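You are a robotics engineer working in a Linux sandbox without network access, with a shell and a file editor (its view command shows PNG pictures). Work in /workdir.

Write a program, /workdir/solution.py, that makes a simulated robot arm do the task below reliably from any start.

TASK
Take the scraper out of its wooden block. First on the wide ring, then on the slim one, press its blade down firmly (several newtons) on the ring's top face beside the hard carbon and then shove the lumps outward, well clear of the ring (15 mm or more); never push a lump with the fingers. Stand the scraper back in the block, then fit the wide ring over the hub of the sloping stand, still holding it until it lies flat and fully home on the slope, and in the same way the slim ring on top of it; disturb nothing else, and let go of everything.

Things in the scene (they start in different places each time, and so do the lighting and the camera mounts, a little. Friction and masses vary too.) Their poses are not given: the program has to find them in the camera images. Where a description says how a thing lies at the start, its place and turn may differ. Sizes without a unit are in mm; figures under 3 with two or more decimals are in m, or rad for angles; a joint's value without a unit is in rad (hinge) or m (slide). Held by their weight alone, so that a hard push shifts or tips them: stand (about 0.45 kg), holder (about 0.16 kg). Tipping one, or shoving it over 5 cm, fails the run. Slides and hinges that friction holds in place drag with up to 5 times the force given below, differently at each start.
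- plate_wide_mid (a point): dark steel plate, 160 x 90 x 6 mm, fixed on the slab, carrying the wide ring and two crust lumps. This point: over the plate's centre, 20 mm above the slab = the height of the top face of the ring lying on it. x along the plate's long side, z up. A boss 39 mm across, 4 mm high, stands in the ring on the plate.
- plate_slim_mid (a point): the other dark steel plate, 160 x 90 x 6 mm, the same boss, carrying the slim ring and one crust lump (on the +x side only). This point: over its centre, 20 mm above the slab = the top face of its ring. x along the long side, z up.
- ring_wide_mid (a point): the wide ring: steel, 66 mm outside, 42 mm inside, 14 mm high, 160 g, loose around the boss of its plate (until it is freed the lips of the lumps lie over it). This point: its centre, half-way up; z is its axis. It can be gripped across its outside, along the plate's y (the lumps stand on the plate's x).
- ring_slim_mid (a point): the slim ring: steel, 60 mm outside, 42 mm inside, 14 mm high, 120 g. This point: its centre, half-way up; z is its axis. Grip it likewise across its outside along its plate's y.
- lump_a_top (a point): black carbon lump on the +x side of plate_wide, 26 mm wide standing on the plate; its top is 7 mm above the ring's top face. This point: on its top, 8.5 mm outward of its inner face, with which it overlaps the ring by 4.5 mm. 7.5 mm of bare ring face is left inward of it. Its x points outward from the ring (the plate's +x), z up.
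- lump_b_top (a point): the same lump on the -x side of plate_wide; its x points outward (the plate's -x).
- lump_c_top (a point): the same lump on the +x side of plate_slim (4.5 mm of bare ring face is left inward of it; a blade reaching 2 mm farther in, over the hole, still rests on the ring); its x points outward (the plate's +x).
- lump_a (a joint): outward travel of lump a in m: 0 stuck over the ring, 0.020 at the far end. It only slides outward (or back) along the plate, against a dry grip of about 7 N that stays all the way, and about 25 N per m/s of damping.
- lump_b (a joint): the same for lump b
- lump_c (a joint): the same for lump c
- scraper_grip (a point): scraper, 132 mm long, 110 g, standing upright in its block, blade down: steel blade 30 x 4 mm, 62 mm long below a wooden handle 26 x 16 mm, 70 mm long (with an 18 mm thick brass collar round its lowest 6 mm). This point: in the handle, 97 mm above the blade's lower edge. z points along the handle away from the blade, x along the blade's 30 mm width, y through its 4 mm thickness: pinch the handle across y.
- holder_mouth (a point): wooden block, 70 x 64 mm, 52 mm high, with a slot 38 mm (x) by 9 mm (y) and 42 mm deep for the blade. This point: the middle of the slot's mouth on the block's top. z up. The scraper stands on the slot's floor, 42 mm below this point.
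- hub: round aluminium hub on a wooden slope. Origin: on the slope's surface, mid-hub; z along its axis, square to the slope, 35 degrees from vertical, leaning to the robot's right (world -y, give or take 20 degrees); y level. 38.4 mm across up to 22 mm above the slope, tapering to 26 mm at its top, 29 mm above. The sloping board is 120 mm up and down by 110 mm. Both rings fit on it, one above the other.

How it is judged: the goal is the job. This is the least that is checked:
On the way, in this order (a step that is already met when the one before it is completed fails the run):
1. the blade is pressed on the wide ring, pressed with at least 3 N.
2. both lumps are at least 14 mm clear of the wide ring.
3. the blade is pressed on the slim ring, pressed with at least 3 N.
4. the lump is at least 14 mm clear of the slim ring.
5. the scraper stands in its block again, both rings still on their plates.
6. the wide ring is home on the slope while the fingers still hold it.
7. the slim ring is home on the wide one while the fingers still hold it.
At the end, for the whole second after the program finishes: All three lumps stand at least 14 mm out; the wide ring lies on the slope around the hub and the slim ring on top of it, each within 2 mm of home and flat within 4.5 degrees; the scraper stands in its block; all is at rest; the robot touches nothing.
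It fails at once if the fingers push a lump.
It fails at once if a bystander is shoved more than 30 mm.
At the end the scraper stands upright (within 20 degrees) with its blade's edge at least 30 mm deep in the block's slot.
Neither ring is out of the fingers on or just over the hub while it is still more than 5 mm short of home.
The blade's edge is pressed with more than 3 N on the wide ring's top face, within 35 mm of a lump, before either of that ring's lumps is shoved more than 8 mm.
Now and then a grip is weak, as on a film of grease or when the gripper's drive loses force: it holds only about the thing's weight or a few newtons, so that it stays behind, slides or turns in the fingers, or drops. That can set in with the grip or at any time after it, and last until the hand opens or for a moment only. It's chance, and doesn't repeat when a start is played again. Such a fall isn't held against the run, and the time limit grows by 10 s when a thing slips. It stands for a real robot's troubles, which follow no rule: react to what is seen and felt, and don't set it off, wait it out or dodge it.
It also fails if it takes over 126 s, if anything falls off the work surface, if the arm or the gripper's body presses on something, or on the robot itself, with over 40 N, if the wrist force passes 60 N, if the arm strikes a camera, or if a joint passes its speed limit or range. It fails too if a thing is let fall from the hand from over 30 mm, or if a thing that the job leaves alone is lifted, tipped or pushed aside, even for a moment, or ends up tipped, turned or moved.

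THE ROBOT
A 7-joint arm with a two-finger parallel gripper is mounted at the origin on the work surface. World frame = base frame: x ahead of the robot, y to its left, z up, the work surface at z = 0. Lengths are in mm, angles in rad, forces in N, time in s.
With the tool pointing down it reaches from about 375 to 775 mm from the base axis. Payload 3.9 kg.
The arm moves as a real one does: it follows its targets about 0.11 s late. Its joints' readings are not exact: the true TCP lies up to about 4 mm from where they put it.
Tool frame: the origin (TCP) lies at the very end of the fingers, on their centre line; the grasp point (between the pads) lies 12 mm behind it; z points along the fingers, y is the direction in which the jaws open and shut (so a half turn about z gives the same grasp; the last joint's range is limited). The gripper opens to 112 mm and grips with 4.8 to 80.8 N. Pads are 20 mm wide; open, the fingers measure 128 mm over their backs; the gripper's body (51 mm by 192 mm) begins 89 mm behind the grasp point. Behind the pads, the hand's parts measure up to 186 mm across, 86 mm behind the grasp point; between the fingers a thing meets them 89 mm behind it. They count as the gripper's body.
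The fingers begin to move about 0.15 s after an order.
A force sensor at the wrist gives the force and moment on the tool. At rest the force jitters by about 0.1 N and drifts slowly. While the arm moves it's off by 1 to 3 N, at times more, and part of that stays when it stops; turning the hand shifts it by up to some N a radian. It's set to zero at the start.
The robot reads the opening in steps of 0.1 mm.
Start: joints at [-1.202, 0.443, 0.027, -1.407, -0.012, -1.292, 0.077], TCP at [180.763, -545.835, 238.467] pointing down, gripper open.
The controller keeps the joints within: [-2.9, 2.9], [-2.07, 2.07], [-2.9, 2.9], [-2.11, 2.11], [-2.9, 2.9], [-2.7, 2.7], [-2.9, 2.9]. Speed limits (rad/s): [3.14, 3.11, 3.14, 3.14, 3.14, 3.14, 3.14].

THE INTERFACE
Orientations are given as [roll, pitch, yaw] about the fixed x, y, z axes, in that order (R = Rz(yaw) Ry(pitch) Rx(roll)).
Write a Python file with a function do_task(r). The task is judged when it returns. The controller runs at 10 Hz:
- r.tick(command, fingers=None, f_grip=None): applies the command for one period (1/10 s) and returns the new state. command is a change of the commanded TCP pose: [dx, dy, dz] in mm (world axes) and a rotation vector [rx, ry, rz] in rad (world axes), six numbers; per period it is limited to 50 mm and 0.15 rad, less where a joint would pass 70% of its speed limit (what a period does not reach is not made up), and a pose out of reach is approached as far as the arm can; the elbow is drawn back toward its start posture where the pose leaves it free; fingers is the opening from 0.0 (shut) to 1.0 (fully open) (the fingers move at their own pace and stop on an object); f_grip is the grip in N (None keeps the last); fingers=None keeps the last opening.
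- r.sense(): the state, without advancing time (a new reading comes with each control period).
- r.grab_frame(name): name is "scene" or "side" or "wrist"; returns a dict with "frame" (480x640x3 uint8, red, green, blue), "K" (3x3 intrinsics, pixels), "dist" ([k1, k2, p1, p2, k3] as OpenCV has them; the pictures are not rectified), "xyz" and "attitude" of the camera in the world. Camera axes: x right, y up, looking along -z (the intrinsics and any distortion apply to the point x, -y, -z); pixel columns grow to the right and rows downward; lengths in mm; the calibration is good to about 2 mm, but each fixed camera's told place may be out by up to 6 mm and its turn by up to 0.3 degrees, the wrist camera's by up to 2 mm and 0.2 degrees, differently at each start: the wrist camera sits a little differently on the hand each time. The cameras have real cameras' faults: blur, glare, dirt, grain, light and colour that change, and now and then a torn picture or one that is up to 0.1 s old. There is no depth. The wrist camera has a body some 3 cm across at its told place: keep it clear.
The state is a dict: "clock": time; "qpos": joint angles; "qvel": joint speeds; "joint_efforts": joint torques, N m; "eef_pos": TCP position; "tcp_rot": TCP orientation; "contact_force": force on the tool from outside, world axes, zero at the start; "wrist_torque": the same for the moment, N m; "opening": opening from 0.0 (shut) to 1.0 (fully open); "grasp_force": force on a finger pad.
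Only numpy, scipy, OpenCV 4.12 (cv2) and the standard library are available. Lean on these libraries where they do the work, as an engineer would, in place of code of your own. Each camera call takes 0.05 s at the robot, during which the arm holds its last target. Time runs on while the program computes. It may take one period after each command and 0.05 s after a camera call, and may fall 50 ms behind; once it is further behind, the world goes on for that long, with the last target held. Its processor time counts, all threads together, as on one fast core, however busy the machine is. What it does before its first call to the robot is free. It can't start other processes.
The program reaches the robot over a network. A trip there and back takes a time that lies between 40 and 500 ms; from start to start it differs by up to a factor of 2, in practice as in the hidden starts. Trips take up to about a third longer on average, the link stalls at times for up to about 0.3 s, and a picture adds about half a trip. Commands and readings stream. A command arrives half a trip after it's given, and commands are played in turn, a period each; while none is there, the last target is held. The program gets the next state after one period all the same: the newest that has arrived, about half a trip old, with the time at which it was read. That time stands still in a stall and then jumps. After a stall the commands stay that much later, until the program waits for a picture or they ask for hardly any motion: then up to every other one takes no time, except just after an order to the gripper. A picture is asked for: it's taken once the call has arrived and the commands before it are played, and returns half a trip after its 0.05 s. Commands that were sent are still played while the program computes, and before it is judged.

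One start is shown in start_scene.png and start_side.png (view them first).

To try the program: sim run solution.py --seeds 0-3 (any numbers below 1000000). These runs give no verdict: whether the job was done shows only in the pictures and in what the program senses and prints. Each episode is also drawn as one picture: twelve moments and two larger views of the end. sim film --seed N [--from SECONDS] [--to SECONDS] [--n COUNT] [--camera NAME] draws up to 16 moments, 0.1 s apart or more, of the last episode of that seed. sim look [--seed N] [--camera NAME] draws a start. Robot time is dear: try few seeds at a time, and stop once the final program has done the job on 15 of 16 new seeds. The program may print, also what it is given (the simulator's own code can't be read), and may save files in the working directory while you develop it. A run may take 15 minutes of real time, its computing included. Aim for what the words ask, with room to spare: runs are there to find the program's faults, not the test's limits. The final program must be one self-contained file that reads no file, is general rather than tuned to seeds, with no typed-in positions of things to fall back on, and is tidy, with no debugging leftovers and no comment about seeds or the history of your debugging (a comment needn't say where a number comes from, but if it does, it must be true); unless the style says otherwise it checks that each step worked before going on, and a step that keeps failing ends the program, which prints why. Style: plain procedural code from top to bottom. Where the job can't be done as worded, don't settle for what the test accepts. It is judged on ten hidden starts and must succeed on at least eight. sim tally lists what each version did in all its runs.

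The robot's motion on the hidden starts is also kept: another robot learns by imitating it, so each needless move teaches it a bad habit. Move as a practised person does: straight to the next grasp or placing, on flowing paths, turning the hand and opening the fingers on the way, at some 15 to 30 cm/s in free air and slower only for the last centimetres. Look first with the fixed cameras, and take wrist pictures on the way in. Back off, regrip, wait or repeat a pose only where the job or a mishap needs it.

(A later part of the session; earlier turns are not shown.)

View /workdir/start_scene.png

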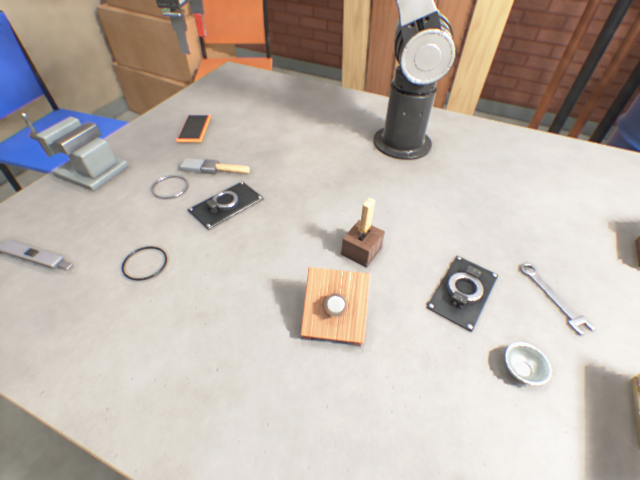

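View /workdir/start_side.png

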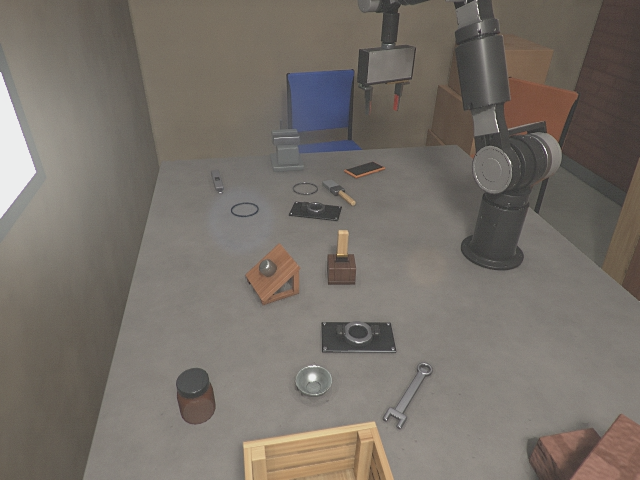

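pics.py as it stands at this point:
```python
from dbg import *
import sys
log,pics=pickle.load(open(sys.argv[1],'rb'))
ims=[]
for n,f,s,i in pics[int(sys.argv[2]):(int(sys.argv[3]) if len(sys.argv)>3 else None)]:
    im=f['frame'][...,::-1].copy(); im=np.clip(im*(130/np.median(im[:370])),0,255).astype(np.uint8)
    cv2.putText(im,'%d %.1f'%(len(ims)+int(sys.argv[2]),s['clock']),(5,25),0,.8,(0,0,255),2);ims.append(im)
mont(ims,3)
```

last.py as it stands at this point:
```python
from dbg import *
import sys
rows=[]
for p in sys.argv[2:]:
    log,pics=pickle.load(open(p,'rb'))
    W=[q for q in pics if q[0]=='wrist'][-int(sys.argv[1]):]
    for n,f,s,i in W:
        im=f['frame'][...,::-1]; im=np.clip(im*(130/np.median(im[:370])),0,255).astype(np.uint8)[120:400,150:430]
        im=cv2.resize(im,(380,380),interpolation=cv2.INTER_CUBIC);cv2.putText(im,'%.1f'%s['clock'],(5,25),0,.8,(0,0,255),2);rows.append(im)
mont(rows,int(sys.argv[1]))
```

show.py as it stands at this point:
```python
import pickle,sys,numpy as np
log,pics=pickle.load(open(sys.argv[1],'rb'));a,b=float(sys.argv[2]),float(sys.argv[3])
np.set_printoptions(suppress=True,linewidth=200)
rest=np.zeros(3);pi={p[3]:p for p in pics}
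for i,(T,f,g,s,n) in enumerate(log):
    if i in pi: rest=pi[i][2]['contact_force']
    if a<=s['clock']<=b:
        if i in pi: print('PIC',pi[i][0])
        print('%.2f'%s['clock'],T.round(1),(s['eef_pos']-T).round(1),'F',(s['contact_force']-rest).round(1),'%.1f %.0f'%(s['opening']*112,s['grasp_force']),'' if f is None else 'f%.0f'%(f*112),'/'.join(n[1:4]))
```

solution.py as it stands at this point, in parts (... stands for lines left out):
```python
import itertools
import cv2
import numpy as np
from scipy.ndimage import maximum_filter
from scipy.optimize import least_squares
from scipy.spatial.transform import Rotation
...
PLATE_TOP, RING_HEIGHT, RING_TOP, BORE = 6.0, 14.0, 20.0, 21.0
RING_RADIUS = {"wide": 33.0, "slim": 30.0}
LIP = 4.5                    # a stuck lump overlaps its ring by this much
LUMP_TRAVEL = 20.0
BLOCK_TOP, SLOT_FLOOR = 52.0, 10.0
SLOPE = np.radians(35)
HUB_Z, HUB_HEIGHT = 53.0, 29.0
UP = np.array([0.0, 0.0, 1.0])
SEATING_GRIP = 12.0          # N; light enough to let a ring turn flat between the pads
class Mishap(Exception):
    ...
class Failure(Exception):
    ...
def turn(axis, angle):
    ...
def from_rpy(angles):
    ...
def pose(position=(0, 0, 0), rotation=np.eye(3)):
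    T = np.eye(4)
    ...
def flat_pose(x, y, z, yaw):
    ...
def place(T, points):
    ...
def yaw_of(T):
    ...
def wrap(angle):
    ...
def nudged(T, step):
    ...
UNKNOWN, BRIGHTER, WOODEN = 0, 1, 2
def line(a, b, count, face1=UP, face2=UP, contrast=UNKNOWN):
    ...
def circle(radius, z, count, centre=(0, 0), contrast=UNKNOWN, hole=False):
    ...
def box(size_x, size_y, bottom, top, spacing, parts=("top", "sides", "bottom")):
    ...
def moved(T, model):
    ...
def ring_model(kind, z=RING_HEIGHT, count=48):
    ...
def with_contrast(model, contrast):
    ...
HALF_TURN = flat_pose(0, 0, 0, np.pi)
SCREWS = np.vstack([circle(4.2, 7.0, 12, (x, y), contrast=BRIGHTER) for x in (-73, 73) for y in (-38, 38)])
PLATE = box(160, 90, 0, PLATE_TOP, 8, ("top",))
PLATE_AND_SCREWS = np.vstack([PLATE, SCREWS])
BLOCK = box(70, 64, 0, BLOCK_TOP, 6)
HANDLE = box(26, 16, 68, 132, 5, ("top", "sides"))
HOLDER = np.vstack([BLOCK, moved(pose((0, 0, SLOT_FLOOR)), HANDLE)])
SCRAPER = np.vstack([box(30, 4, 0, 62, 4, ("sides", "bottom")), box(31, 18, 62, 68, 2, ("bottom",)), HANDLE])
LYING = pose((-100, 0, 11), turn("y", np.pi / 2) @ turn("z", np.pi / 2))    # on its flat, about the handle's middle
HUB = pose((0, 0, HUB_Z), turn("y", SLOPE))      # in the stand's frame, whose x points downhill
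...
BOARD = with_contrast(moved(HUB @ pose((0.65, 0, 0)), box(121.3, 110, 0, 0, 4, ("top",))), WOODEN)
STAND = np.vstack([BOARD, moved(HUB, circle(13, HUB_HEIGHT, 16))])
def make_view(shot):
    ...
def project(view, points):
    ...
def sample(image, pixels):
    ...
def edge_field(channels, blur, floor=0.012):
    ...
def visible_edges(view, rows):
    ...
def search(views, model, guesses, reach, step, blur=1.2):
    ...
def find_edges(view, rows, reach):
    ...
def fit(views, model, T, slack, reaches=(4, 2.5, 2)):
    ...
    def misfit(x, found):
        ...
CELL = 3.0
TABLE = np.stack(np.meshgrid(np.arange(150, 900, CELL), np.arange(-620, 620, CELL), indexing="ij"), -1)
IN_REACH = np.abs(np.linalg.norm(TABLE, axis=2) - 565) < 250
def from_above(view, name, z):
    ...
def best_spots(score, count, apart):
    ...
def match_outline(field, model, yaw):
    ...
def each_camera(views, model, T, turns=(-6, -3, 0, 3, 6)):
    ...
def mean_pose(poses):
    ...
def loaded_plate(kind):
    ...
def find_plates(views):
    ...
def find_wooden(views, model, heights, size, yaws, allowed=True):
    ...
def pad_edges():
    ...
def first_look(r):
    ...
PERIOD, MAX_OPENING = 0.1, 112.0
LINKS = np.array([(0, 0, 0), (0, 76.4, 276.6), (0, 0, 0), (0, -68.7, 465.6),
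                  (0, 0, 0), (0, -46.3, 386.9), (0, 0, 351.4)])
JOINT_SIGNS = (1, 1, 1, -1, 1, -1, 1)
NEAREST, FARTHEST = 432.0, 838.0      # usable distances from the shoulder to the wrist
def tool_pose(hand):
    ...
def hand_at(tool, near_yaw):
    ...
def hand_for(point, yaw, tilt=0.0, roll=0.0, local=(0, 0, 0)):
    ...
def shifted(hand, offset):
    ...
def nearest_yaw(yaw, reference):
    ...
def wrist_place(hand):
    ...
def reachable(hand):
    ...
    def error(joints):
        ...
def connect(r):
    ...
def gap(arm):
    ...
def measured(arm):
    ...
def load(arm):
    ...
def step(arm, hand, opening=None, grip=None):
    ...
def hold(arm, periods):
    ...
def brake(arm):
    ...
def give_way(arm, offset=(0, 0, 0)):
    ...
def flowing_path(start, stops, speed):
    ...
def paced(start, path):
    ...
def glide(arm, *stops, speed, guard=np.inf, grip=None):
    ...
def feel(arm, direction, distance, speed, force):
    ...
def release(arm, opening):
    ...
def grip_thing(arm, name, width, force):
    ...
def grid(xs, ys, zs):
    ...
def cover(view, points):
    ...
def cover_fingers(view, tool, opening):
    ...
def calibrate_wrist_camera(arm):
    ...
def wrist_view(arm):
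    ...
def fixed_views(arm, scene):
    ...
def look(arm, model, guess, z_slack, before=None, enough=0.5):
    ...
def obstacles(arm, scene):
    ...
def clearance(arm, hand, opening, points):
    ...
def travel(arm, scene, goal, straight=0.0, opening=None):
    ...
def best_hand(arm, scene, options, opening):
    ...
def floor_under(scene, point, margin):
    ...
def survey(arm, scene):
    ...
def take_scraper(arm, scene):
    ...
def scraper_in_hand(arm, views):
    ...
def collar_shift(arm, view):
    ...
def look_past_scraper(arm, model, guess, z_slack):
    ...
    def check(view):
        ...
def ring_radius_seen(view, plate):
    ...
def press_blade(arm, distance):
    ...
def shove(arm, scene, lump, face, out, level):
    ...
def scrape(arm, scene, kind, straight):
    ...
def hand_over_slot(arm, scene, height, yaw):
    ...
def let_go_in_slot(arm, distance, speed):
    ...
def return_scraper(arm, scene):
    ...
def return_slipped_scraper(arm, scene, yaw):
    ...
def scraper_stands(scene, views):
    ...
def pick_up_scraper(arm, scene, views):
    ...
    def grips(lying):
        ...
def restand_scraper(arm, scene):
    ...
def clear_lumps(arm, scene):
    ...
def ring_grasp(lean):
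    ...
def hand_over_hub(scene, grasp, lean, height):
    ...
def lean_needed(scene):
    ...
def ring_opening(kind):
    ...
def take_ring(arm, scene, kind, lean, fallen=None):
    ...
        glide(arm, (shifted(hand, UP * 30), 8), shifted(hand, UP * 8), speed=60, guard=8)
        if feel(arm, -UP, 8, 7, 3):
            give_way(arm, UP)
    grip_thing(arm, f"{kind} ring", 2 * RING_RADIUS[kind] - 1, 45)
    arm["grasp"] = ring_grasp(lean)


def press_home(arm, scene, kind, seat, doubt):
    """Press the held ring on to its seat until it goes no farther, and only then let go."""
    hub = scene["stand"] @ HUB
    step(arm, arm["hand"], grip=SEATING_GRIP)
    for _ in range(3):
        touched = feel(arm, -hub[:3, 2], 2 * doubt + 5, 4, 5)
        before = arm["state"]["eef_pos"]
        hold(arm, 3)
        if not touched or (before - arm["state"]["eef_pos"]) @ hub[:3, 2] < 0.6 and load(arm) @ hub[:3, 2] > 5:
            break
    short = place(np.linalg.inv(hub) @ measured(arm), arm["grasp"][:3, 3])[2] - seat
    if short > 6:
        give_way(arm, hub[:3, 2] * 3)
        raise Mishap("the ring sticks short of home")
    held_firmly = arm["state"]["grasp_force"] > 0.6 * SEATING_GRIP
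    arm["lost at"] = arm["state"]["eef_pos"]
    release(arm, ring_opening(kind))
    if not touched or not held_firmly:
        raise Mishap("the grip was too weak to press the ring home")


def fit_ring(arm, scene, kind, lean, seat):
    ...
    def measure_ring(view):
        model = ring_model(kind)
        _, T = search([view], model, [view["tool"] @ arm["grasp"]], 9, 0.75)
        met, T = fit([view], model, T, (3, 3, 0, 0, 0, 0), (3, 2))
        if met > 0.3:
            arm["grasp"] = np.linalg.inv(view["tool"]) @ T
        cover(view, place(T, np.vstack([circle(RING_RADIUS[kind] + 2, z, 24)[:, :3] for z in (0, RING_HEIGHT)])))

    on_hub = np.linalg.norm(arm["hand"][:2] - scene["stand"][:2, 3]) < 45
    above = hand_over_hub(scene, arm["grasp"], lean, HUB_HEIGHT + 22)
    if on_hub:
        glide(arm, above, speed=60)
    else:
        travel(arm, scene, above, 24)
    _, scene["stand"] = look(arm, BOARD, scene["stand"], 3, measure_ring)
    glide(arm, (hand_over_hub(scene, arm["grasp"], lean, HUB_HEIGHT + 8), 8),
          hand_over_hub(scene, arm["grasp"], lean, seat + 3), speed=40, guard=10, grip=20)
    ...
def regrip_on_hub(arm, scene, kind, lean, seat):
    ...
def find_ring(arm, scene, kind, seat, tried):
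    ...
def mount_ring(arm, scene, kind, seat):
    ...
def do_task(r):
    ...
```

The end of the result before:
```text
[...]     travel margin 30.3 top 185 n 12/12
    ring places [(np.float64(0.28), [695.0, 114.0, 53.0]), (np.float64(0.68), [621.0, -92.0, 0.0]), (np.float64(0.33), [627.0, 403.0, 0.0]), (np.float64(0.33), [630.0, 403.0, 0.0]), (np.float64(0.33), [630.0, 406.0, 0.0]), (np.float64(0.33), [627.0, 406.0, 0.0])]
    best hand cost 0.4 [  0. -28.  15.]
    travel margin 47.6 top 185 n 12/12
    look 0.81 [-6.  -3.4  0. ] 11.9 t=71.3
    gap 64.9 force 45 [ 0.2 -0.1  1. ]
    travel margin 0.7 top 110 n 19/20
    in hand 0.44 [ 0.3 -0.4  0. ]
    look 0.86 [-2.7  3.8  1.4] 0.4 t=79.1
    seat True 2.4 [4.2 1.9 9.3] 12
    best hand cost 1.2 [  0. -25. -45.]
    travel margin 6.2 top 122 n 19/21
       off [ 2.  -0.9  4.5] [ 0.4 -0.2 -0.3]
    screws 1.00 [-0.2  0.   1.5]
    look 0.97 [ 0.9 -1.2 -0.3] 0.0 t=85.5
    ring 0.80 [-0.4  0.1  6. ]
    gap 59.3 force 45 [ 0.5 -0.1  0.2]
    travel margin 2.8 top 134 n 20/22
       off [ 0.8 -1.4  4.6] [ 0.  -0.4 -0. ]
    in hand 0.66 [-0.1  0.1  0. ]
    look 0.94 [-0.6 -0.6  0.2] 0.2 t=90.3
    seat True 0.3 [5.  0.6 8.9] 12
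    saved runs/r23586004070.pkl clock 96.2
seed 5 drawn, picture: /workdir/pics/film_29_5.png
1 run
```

```bash
cd /workdir; python3 pics.py runs/r23461761288.pkl 3 12; cp m.png m2.png; python3 last.py 5 runs/r23461761288.pkl runs/r23586004070.pkl;  python3 show.py runs/r23461761288.pkl 25 37.5 | cut -c1-130 | awk 'NR%2'
```

View /workdir/m2.png

View /workdir/m.png

```text
PIC side
26.32 [584.  116.6 233.8] [-0.2 -0.3  1.5] F [ 0.3  0.1 -0.2] 25.4 70  glide/return_slipped_scraper/restand_scraper
26.52 [583.9 117.1 227.3] [-0.2 -0.9  7.9] F [ 0.1 -0.  -0.3] 25.7 25  glide/return_slipped_scraper/restand_scraper
26.72 [583.7 118.1 215.9] [ 0.7 -2.  18.5] F [ 0.4 -0.1  0.3] 25.8 19  glide/return_slipped_scraper/restand_scraper
26.93 [583.4 119.2 204. ] [ 2.4 -5.  23. ] F [0.3 0.2 0.4] 25.8 19  glide/return_slipped_scraper/restand_scraper
27.10 [583.2 120.2 192.1] [ 2.5 -5.6 24.6] F [-0.1  0.2 -0.1] 25.8 19  glide/return_slipped_scraper/restand_scraper
27.32 [583.  121.2 181. ] [ 1.  -3.  22.1] F [ 0.6  0.6 -0.4] 25.8 19  glide/return_slipped_scraper/restand_scraper
27.52 [582.9 121.7 174.8] [ 0.5 -1.7 15.8] F [ 0.5  0.2 -0.1] 25.8 19  glide/return_slipped_scraper/restand_scraper
27.71 [582.9 121.7 170.1] [ 0.1 -0.8 11.2] F [ 0.5  0.3 -0.5] 25.8 19  glide/return_slipped_scraper/restand_scraper
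27.92 [582.9 121.7 168.3] [ 0.2 -0.2  6.3] F [0.4 0.5 0.4] 25.8 19  feel/return_slipped_scraper/restand_scraper
28.12 [582.9 121.7 166.5] [-0.1 -0.1  3.9] F [ 0.2  0.5 -0.2] 25.8 19  feel/return_slipped_scraper/restand_scraper
28.32 [582.9 121.7 164.7] [-0.1  0.4  4.1] F [ 0.4 -0.  -0.1] 25.8 19  feel/return_slipped_scraper/restand_scraper
28.51 [582.9 121.7 162.9] [-0.2  0.8  4.2] F [ 0.2  0.3 -0.3] 25.8 19  feel/return_slipped_scraper/restand_scraper
28.72 [582.9 121.7 161.1] [-0.3  1.2  4.2] F [0.2 0.  0. ] 25.8 19  feel/return_slipped_scraper/restand_scraper
28.91 [582.9 121.7 159.3] [-0.3  1.3  4.3] F [ 0.4  0.6 -0.2] 25.8 19  feel/return_slipped_scraper/restand_scraper
29.12 [582.9 121.7 157.5] [-0.   0.1  4.2] F [ 0.3  0.7 -0.2] 25.8 19  feel/return_slipped_scraper/restand_scraper
29.32 [582.9 121.7 155.7] [ 0.  -0.3  4.1] F [ 0.1  0.2 -0.2] 25.8 19  feel/return_slipped_scraper/restand_scraper
29.52 [582.9 121.7 153.9] [ 0.1 -0.3  4.2] F [ 0.3  0.3 -0.4] 25.8 19  feel/return_slipped_scraper/restand_scraper
29.72 [582.9 121.7 152.1] [ 0.  -0.4  4.1] F [ 0.3  0.3 -0.3] 25.8 19  feel/return_slipped_scraper/restand_scraper
29.91 [582.9 121.7 151.1] [ 0.  -0.3  3.5] F [ 0.3  0.3 -0.2] 25.8 19  feel/return_slipped_scraper/restand_scraper
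30.12 [582.9 121.7 151.1] [ 0.  -0.2  1.7] F [0.1 0.5 0. ] 25.8 19  feel/return_slipped_scraper/restand_scraper
30.29 [582.9 121.7 151.1] [-0.1 -0.4  0.5] F [ 0.3  0.6 -0.3] 25.8 19  feel/return_slipped_scraper/restand_scraper
30.52 [582.9 121.7 151.1] [ 0.  -0.3  0.6] F [ 0.3  0.6 -0.3] 25.8 19  feel/return_slipped_scraper/restand_scraper
30.73 [582.9 121.7 151.1] [ 0.  -0.2  0.6] F [ 0.5  0.7 -0.2] 25.8 19  feel/return_slipped_scraper/restand_scraper
30.91 [582.9 121.7 150.9] [-0.  -0.4  0.7] F [ 0.3  0.7 -0.4] 25.8 19  glide/return_slipped_scraper/restand_scraper
31.11 [582.9 121.7 145.3] [-0.  -0.4  6.3] F [ 0.4  0.7 -0.4] 25.8 19  glide/return_slipped_scraper/restand_scraper
31.31 [582.9 121.7 137.2] [ 0.1 -0.3 14.2] F [ 0.2  0.4 -0.1] 25.8 19  glide/return_slipped_scraper/restand_scraper
31.52 [582.9 121.7 129.7] [ 0.2 -0.3 16.6] F [0.1 0.5 0.4] 25.8 19  glide/return_slipped_scraper/restand_scraper
31.72 [582.9 121.7 128.1] [-0.  -0.4  9.5] F [-0.1  0.4  0.2] 25.8 19  glide/return_slipped_scraper/restand_scraper
31.93 [582.9 121.7 126.7] [-0.1 -0.4  3.4] F [ 0.2  0.2 -0.5] 25.8 19  feel/let_go_in_slot/return_slipped_scraper
32.12 [582.9 121.7 125.3] [-0.  -0.3  3.2] F [ 0.1  0.5 -0.1] 25.8 19  feel/let_go_in_slot/return_slipped_scraper
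32.31 [582.9 121.7 123.9] [ 0.1 -0.3  3.6] F [ 0.3  0.4 -0.3] 25.8 19  feel/let_go_in_slot/return_slipped_scraper
32.52 [582.9 121.7 122.5] [ 0.1 -0.4  3.5] F [ 0.   0.6 -0.5] 25.8 19  feel/let_go_in_slot/return_slipped_scraper
32.72 [582.9 121.7 121.1] [ 0.1 -0.3  3.5] F [ 0.4  0.6 -0.1] 25.8 19  feel/let_go_in_slot/return_slipped_scraper
32.92 [582.9 121.7 119.7] [ 0.  -0.4  3.3] F [ 0.1  0.4 -0.3] 25.8 19  feel/let_go_in_slot/return_slipped_scraper
33.12 [582.9 121.7 118.3] [-0.  -0.2  3.4] F [ 0.2  0.3 -0.1] 25.8 19  feel/let_go_in_slot/return_slipped_scraper
33.31 [582.9 121.7 116.9] [ 0.  -0.1  3.5] F [ 0.4  0.4 -0. ] 25.8 19  feel/let_go_in_slot/return_slipped_scraper
33.52 [582.9 121.6 118. ] [ 0.3 -0.3  1.4] F [0.5 0.4 2.6] 25.8 19  give_way/let_go_in_slot/return_slipped_scraper
33.72 [582.9 121.5 119.8] [ 0.1 -0.2 -2.1] F [0.6 0.3 2.7] 25.8 19 f51 release/let_go_in_slot/return_slipped_scraper
33.89 [582.9 121.5 119.8] [ 0.  -0.2 -2.6] F [0.8 0.4 2.6] 25.8 19  hold/release/let_go_in_slot
34.12 [582.9 121.5 119.8] [-0.7 -0.2 -2.5] F [0.5 0.5 0.7] 28.5 0  hold/release/let_go_in_slot
34.33 [582.9 121.5 120.4] [-1.5 -0.1 -2.9] F [0.5 0.3 0.9] 49.7 0 f46 travel/take_scraper/take_scraper
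34.50 [582.9 121.5 139.7] [ -1.4  -0.7 -21.4] F [0.1 0.2 0.8] 51.4 0 f46 travel/take_scraper/take_scraper
34.72 [583.  121.4 162.7] [ -0.5  -0.2 -41.4] F [0.2 0.3 0.2] 48.9 0 f46 travel/take_scraper/take_scraper
34.92 [583.1 120.6 165. ] [ -0.5   0.6 -23.4] F [-0.2  0.1  0.5] 46.1 0 f46 travel/take_scraper/take_scraper
35.12 [583.5 119.  165. ] [ 1.   1.7 -0.7] F [1.3 1.2 1.6] 46.1 0 f46 travel/take_scraper/take_scraper
35.32 [583.9 117.2 165. ] [ 1.2 -0.   1.8] F [ 0.8 -0.3 -0.1] 46.1 0 f46 travel/take_scraper/take_scraper
35.52 [584.3 115.5 165. ] [1.2 1.6 3.1] F [ 0.5 -0.4  0.9] 46.1 0 f46 travel/take_scraper/take_scraper
35.73 [584.7 113.7 165. ] [0.8 2.1 3.7] F [-0.1 -0.7  0.3] 46.1 0 f46 travel/take_scraper/take_scraper
35.92 [585.1 112.  165. ] [0.4 2.5 3.7] F [ 1.  -2.2  1. ] 46.1 0 f46 travel/take_scraper/take_scraper
36.11 [585.5 110.2 165. ] [-0.7  2.7  5.9] F [-0.6 -1.1  0.9] 46.1 0 f46 travel/take_scraper/take_scraper
36.31 [585.8 109.  165. ] [-0.1  2.9  6.8] F [-0.2 -2.2  1.2] 46.1 0 f46 travel/take_scraper/take_scraper
36.51 [585.9 108.6 165. ] [0.3 2.  6.4] F [-1.3 -3.   0.4] 46.1 0 f46 travel/take_scraper/take_scraper
36.72 [585.9 108.6 165. ] [0.8 0.9 5.5] F [-1.5 -2.9 -0.2] 46.1 0  hold/wrist_view/look
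PIC wrist
37.50 [585.8 108.6 162.9] [ 1.3 -0.1  3.7] F [ 0.4 -0.1  0.4] 46.1 0  glide/take_scraper/take_scraper
```

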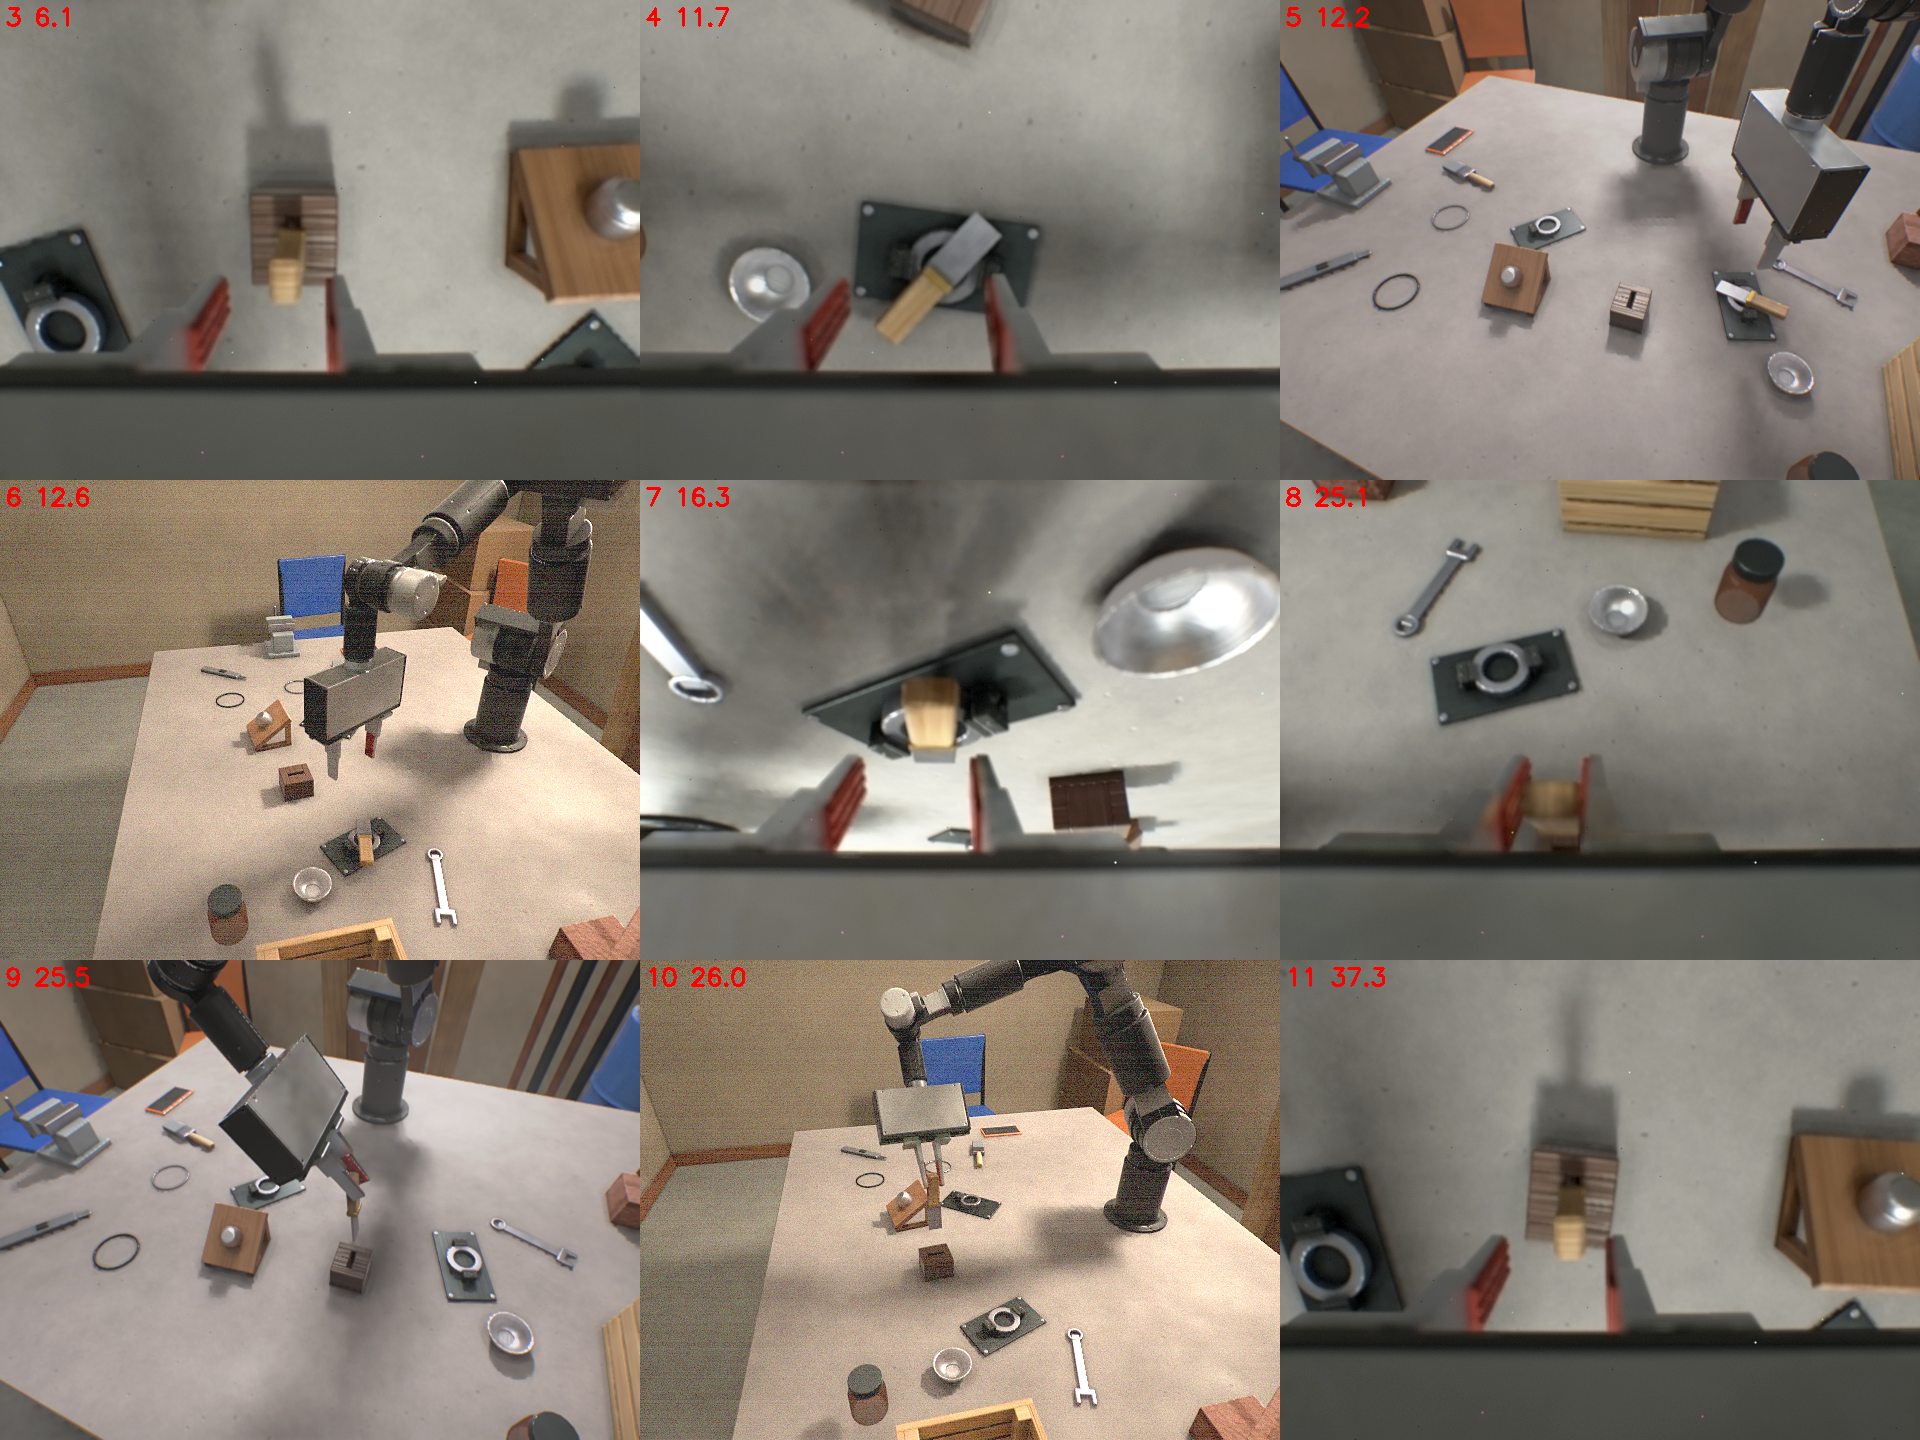

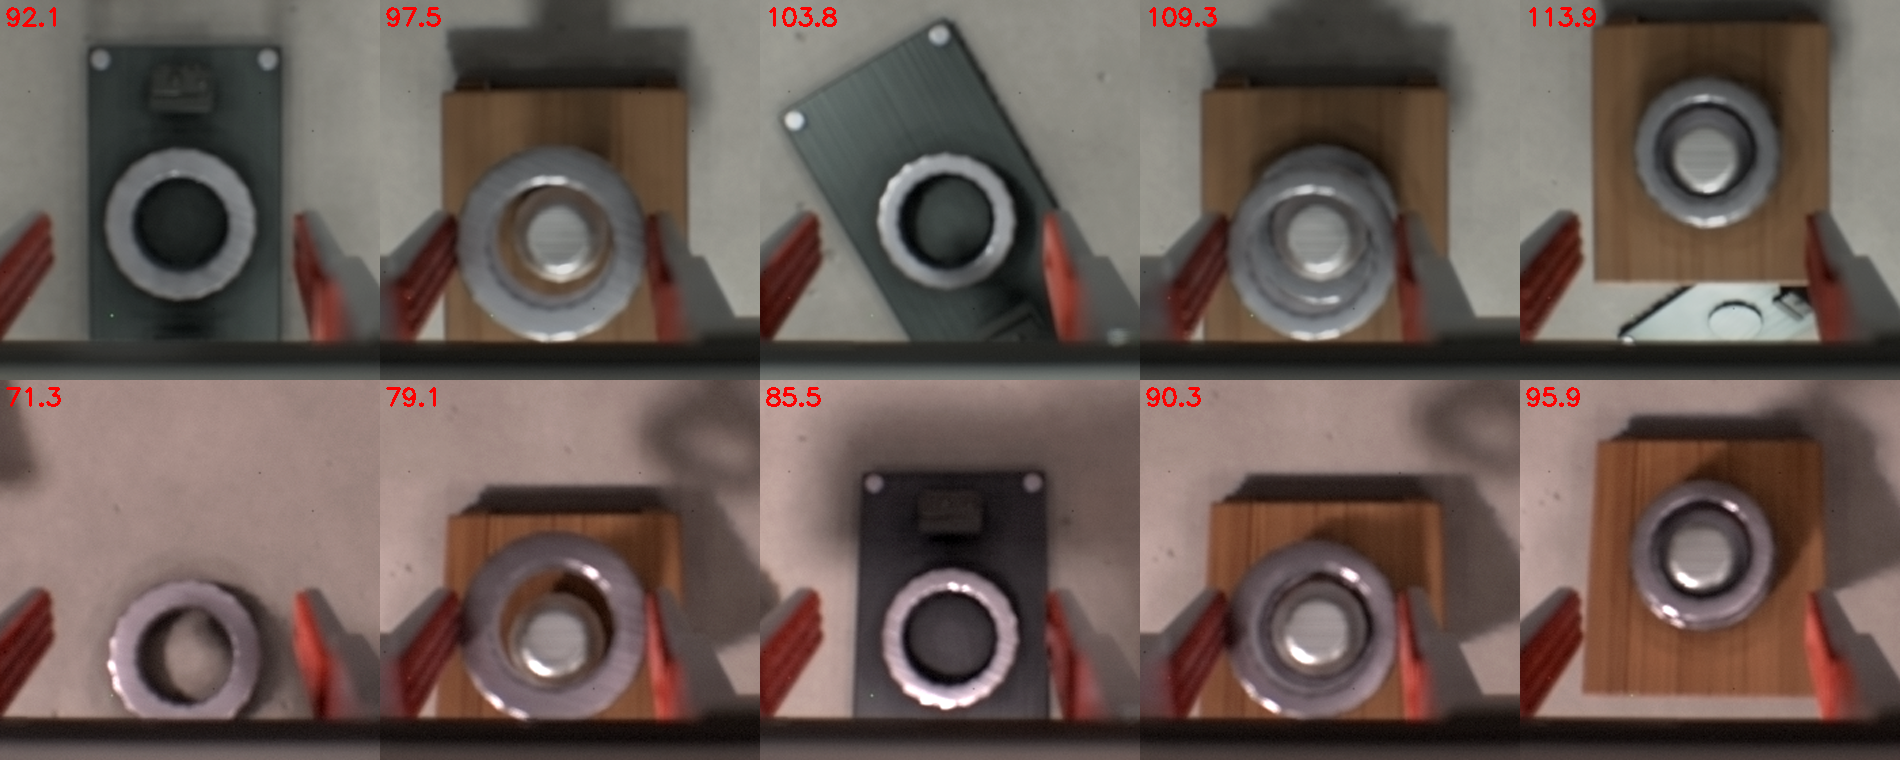

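```bash
cd /workdir; cat > t9.py <<'E'
exec(open('rep.py').read())
for path in sys.argv[1:]:
    log,pics=pickle.load(open(path,'rb'));pi={p[3] for p in pics}
    Ls=[];rest=None
    for i,(T,f,g,s,n) in enumerate(log):
        if i-1 in pi: rest=s
        if rest is None: continue
        R=from_rpy(s['tcp_rot']);F=R.T@(s['contact_force']-rest['contact_force']);M=R.T@(s['wrist_torque']-rest['wrist_torque'])*1000
        if n[1]=='shove' and abs(F[1])>11: Ls.append(-M[0]/F[1]-75)
        if 'press_home' in n and f is not None:
            L=np.median(Ls)-2
            for j in range(i-6,i+4,3):
                s=log[j][3];F=R.T@(s['contact_force']-rest['contact_force']);M=R.T@(s['wrist_torque']-rest['wrist_torque'])*1000
                m=M-np.cross([0,0,L],F);print('  L %.0f'%L,'F',F,'M',m,'arm x %.1f y %.1f'%(m[1]/np.linalg.norm(F),m[0]/np.linalg.norm(F)),'z %.1f'%s['eef_pos'][2])
            print()
E
python3 t9.py runs/r23461761288.pkl runs/r23586004070.pkl runs/r23148063898.pkl
```

```text
  L 232 F [ 0.72 -1.02 -5.94] M [ 20.15 -56.9   -1.4 ] arm x -9.4 y 3.3 z 60.2
  L 232 F [ 0.23 -0.3  -8.85] M [-73.64 -18.38   3.27] arm x -2.1 y -8.3 z 60.0
  L 232 F [  0.43  -0.38 -10.09] M [-69.8  -42.76  -5.07] arm x -4.2 y -6.9 z 59.9
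  L 232 F [  0.34  -0.29 -10.2 ] M [-34.86 -50.   -14.5 ] arm x -4.9 y -3.4 z 59.9

  L 232 F [ 1.82  0.52 -1.41] M [ 12.6  -62.91 -33.05] arm x -26.7 y 5.3 z 71.9
  L 232 F [ 0.97 -0.14 -7.29] M [-102.15  -39.98  -22.34] arm x -5.4 y -13.9 z 71.6
  L 232 F [  0.87  -0.63 -10.51] M [-173.2   -36.89   -7.51] arm x -3.5 y -16.4 z 71.4
  L 232 F [  0.79  -0.53 -10.6 ] M [-159.28  -32.47  -12.69] arm x -3.1 y -15.0 z 71.4

  L 225 F [ 1.18  0.19 -3.34] M [-95.2   -6.13 -22.69] arm x -1.7 y -26.9 z 60.1
  L 225 F [ 2.85 -1.78 -7.77] M [-207.29   -6.49  -61.8 ] arm x -0.8 y -24.5 z 59.6
  L 225 F [  3.4   -1.79 -10.65] M [-261.7    18.48  -94.19] arm x 1.6 y -23.1 z 59.3
  L 225 F [  3.38  -1.81 -10.74] M [-253.36   23.01  -95.51] arm x 2.0 y -22.2 z 59.2

  L 225 F [ 0.55 -0.05 -2.79] M [59.26 33.63 17.76] arm x 11.8 y 20.8 z 68.9
  L 225 F [ 2.84 -0.25 -6.35] M [72.95 34.13 69.33] arm x 4.9 y 10.5 z 68.9
  L 225 F [  3.58  -0.51 -10.87] M [58.66 -1.98 48.68] arm x -0.2 y 5.1 z 68.8
  L 225 F [  4.01  -0.41 -10.71] M [96.62 30.76 60.65] arm x 2.7 y 8.4 z 68.8

  L 233 F [ 0.08  0.41 -1.59] M [-22.75  31.38 -19.38] arm x 19.1 y -13.9 z 64.3
  L 233 F [ 1.69  1.2  -4.9 ] M [-154.35   24.22  -59.04] arm x 4.6 y -29.0 z 64.1
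  L 233 F [ 2.58  1.53 -8.93] M [-269.14   14.69  -80.47] arm x 1.6 y -28.6 z 64.0
  L 233 F [ 2.81  1.76 -8.97] M [-267.34   10.78  -91.64] arm x 1.1 y -28.0 z 64.0

  L 233 F [ 0.82 -1.95 -1.49] M [ 84.78 -31.56  22.92] arm x -12.2 y 32.8 z 73.5
  L 233 F [ 1.47 -0.11 -3.15] M [  26.62 -130.28   14.31] arm x -37.4 y 7.6 z 72.7
  L 233 F [ 2.95  0.79 -5.31] M [ 125.31 -189.43   44.46] arm x -30.9 y 20.5 z 72.0
  L 233 F [ 2.65  1.46 -6.61] M [ 148.69 -209.61   45.48] arm x -28.8 y 20.4 z 71.8
```

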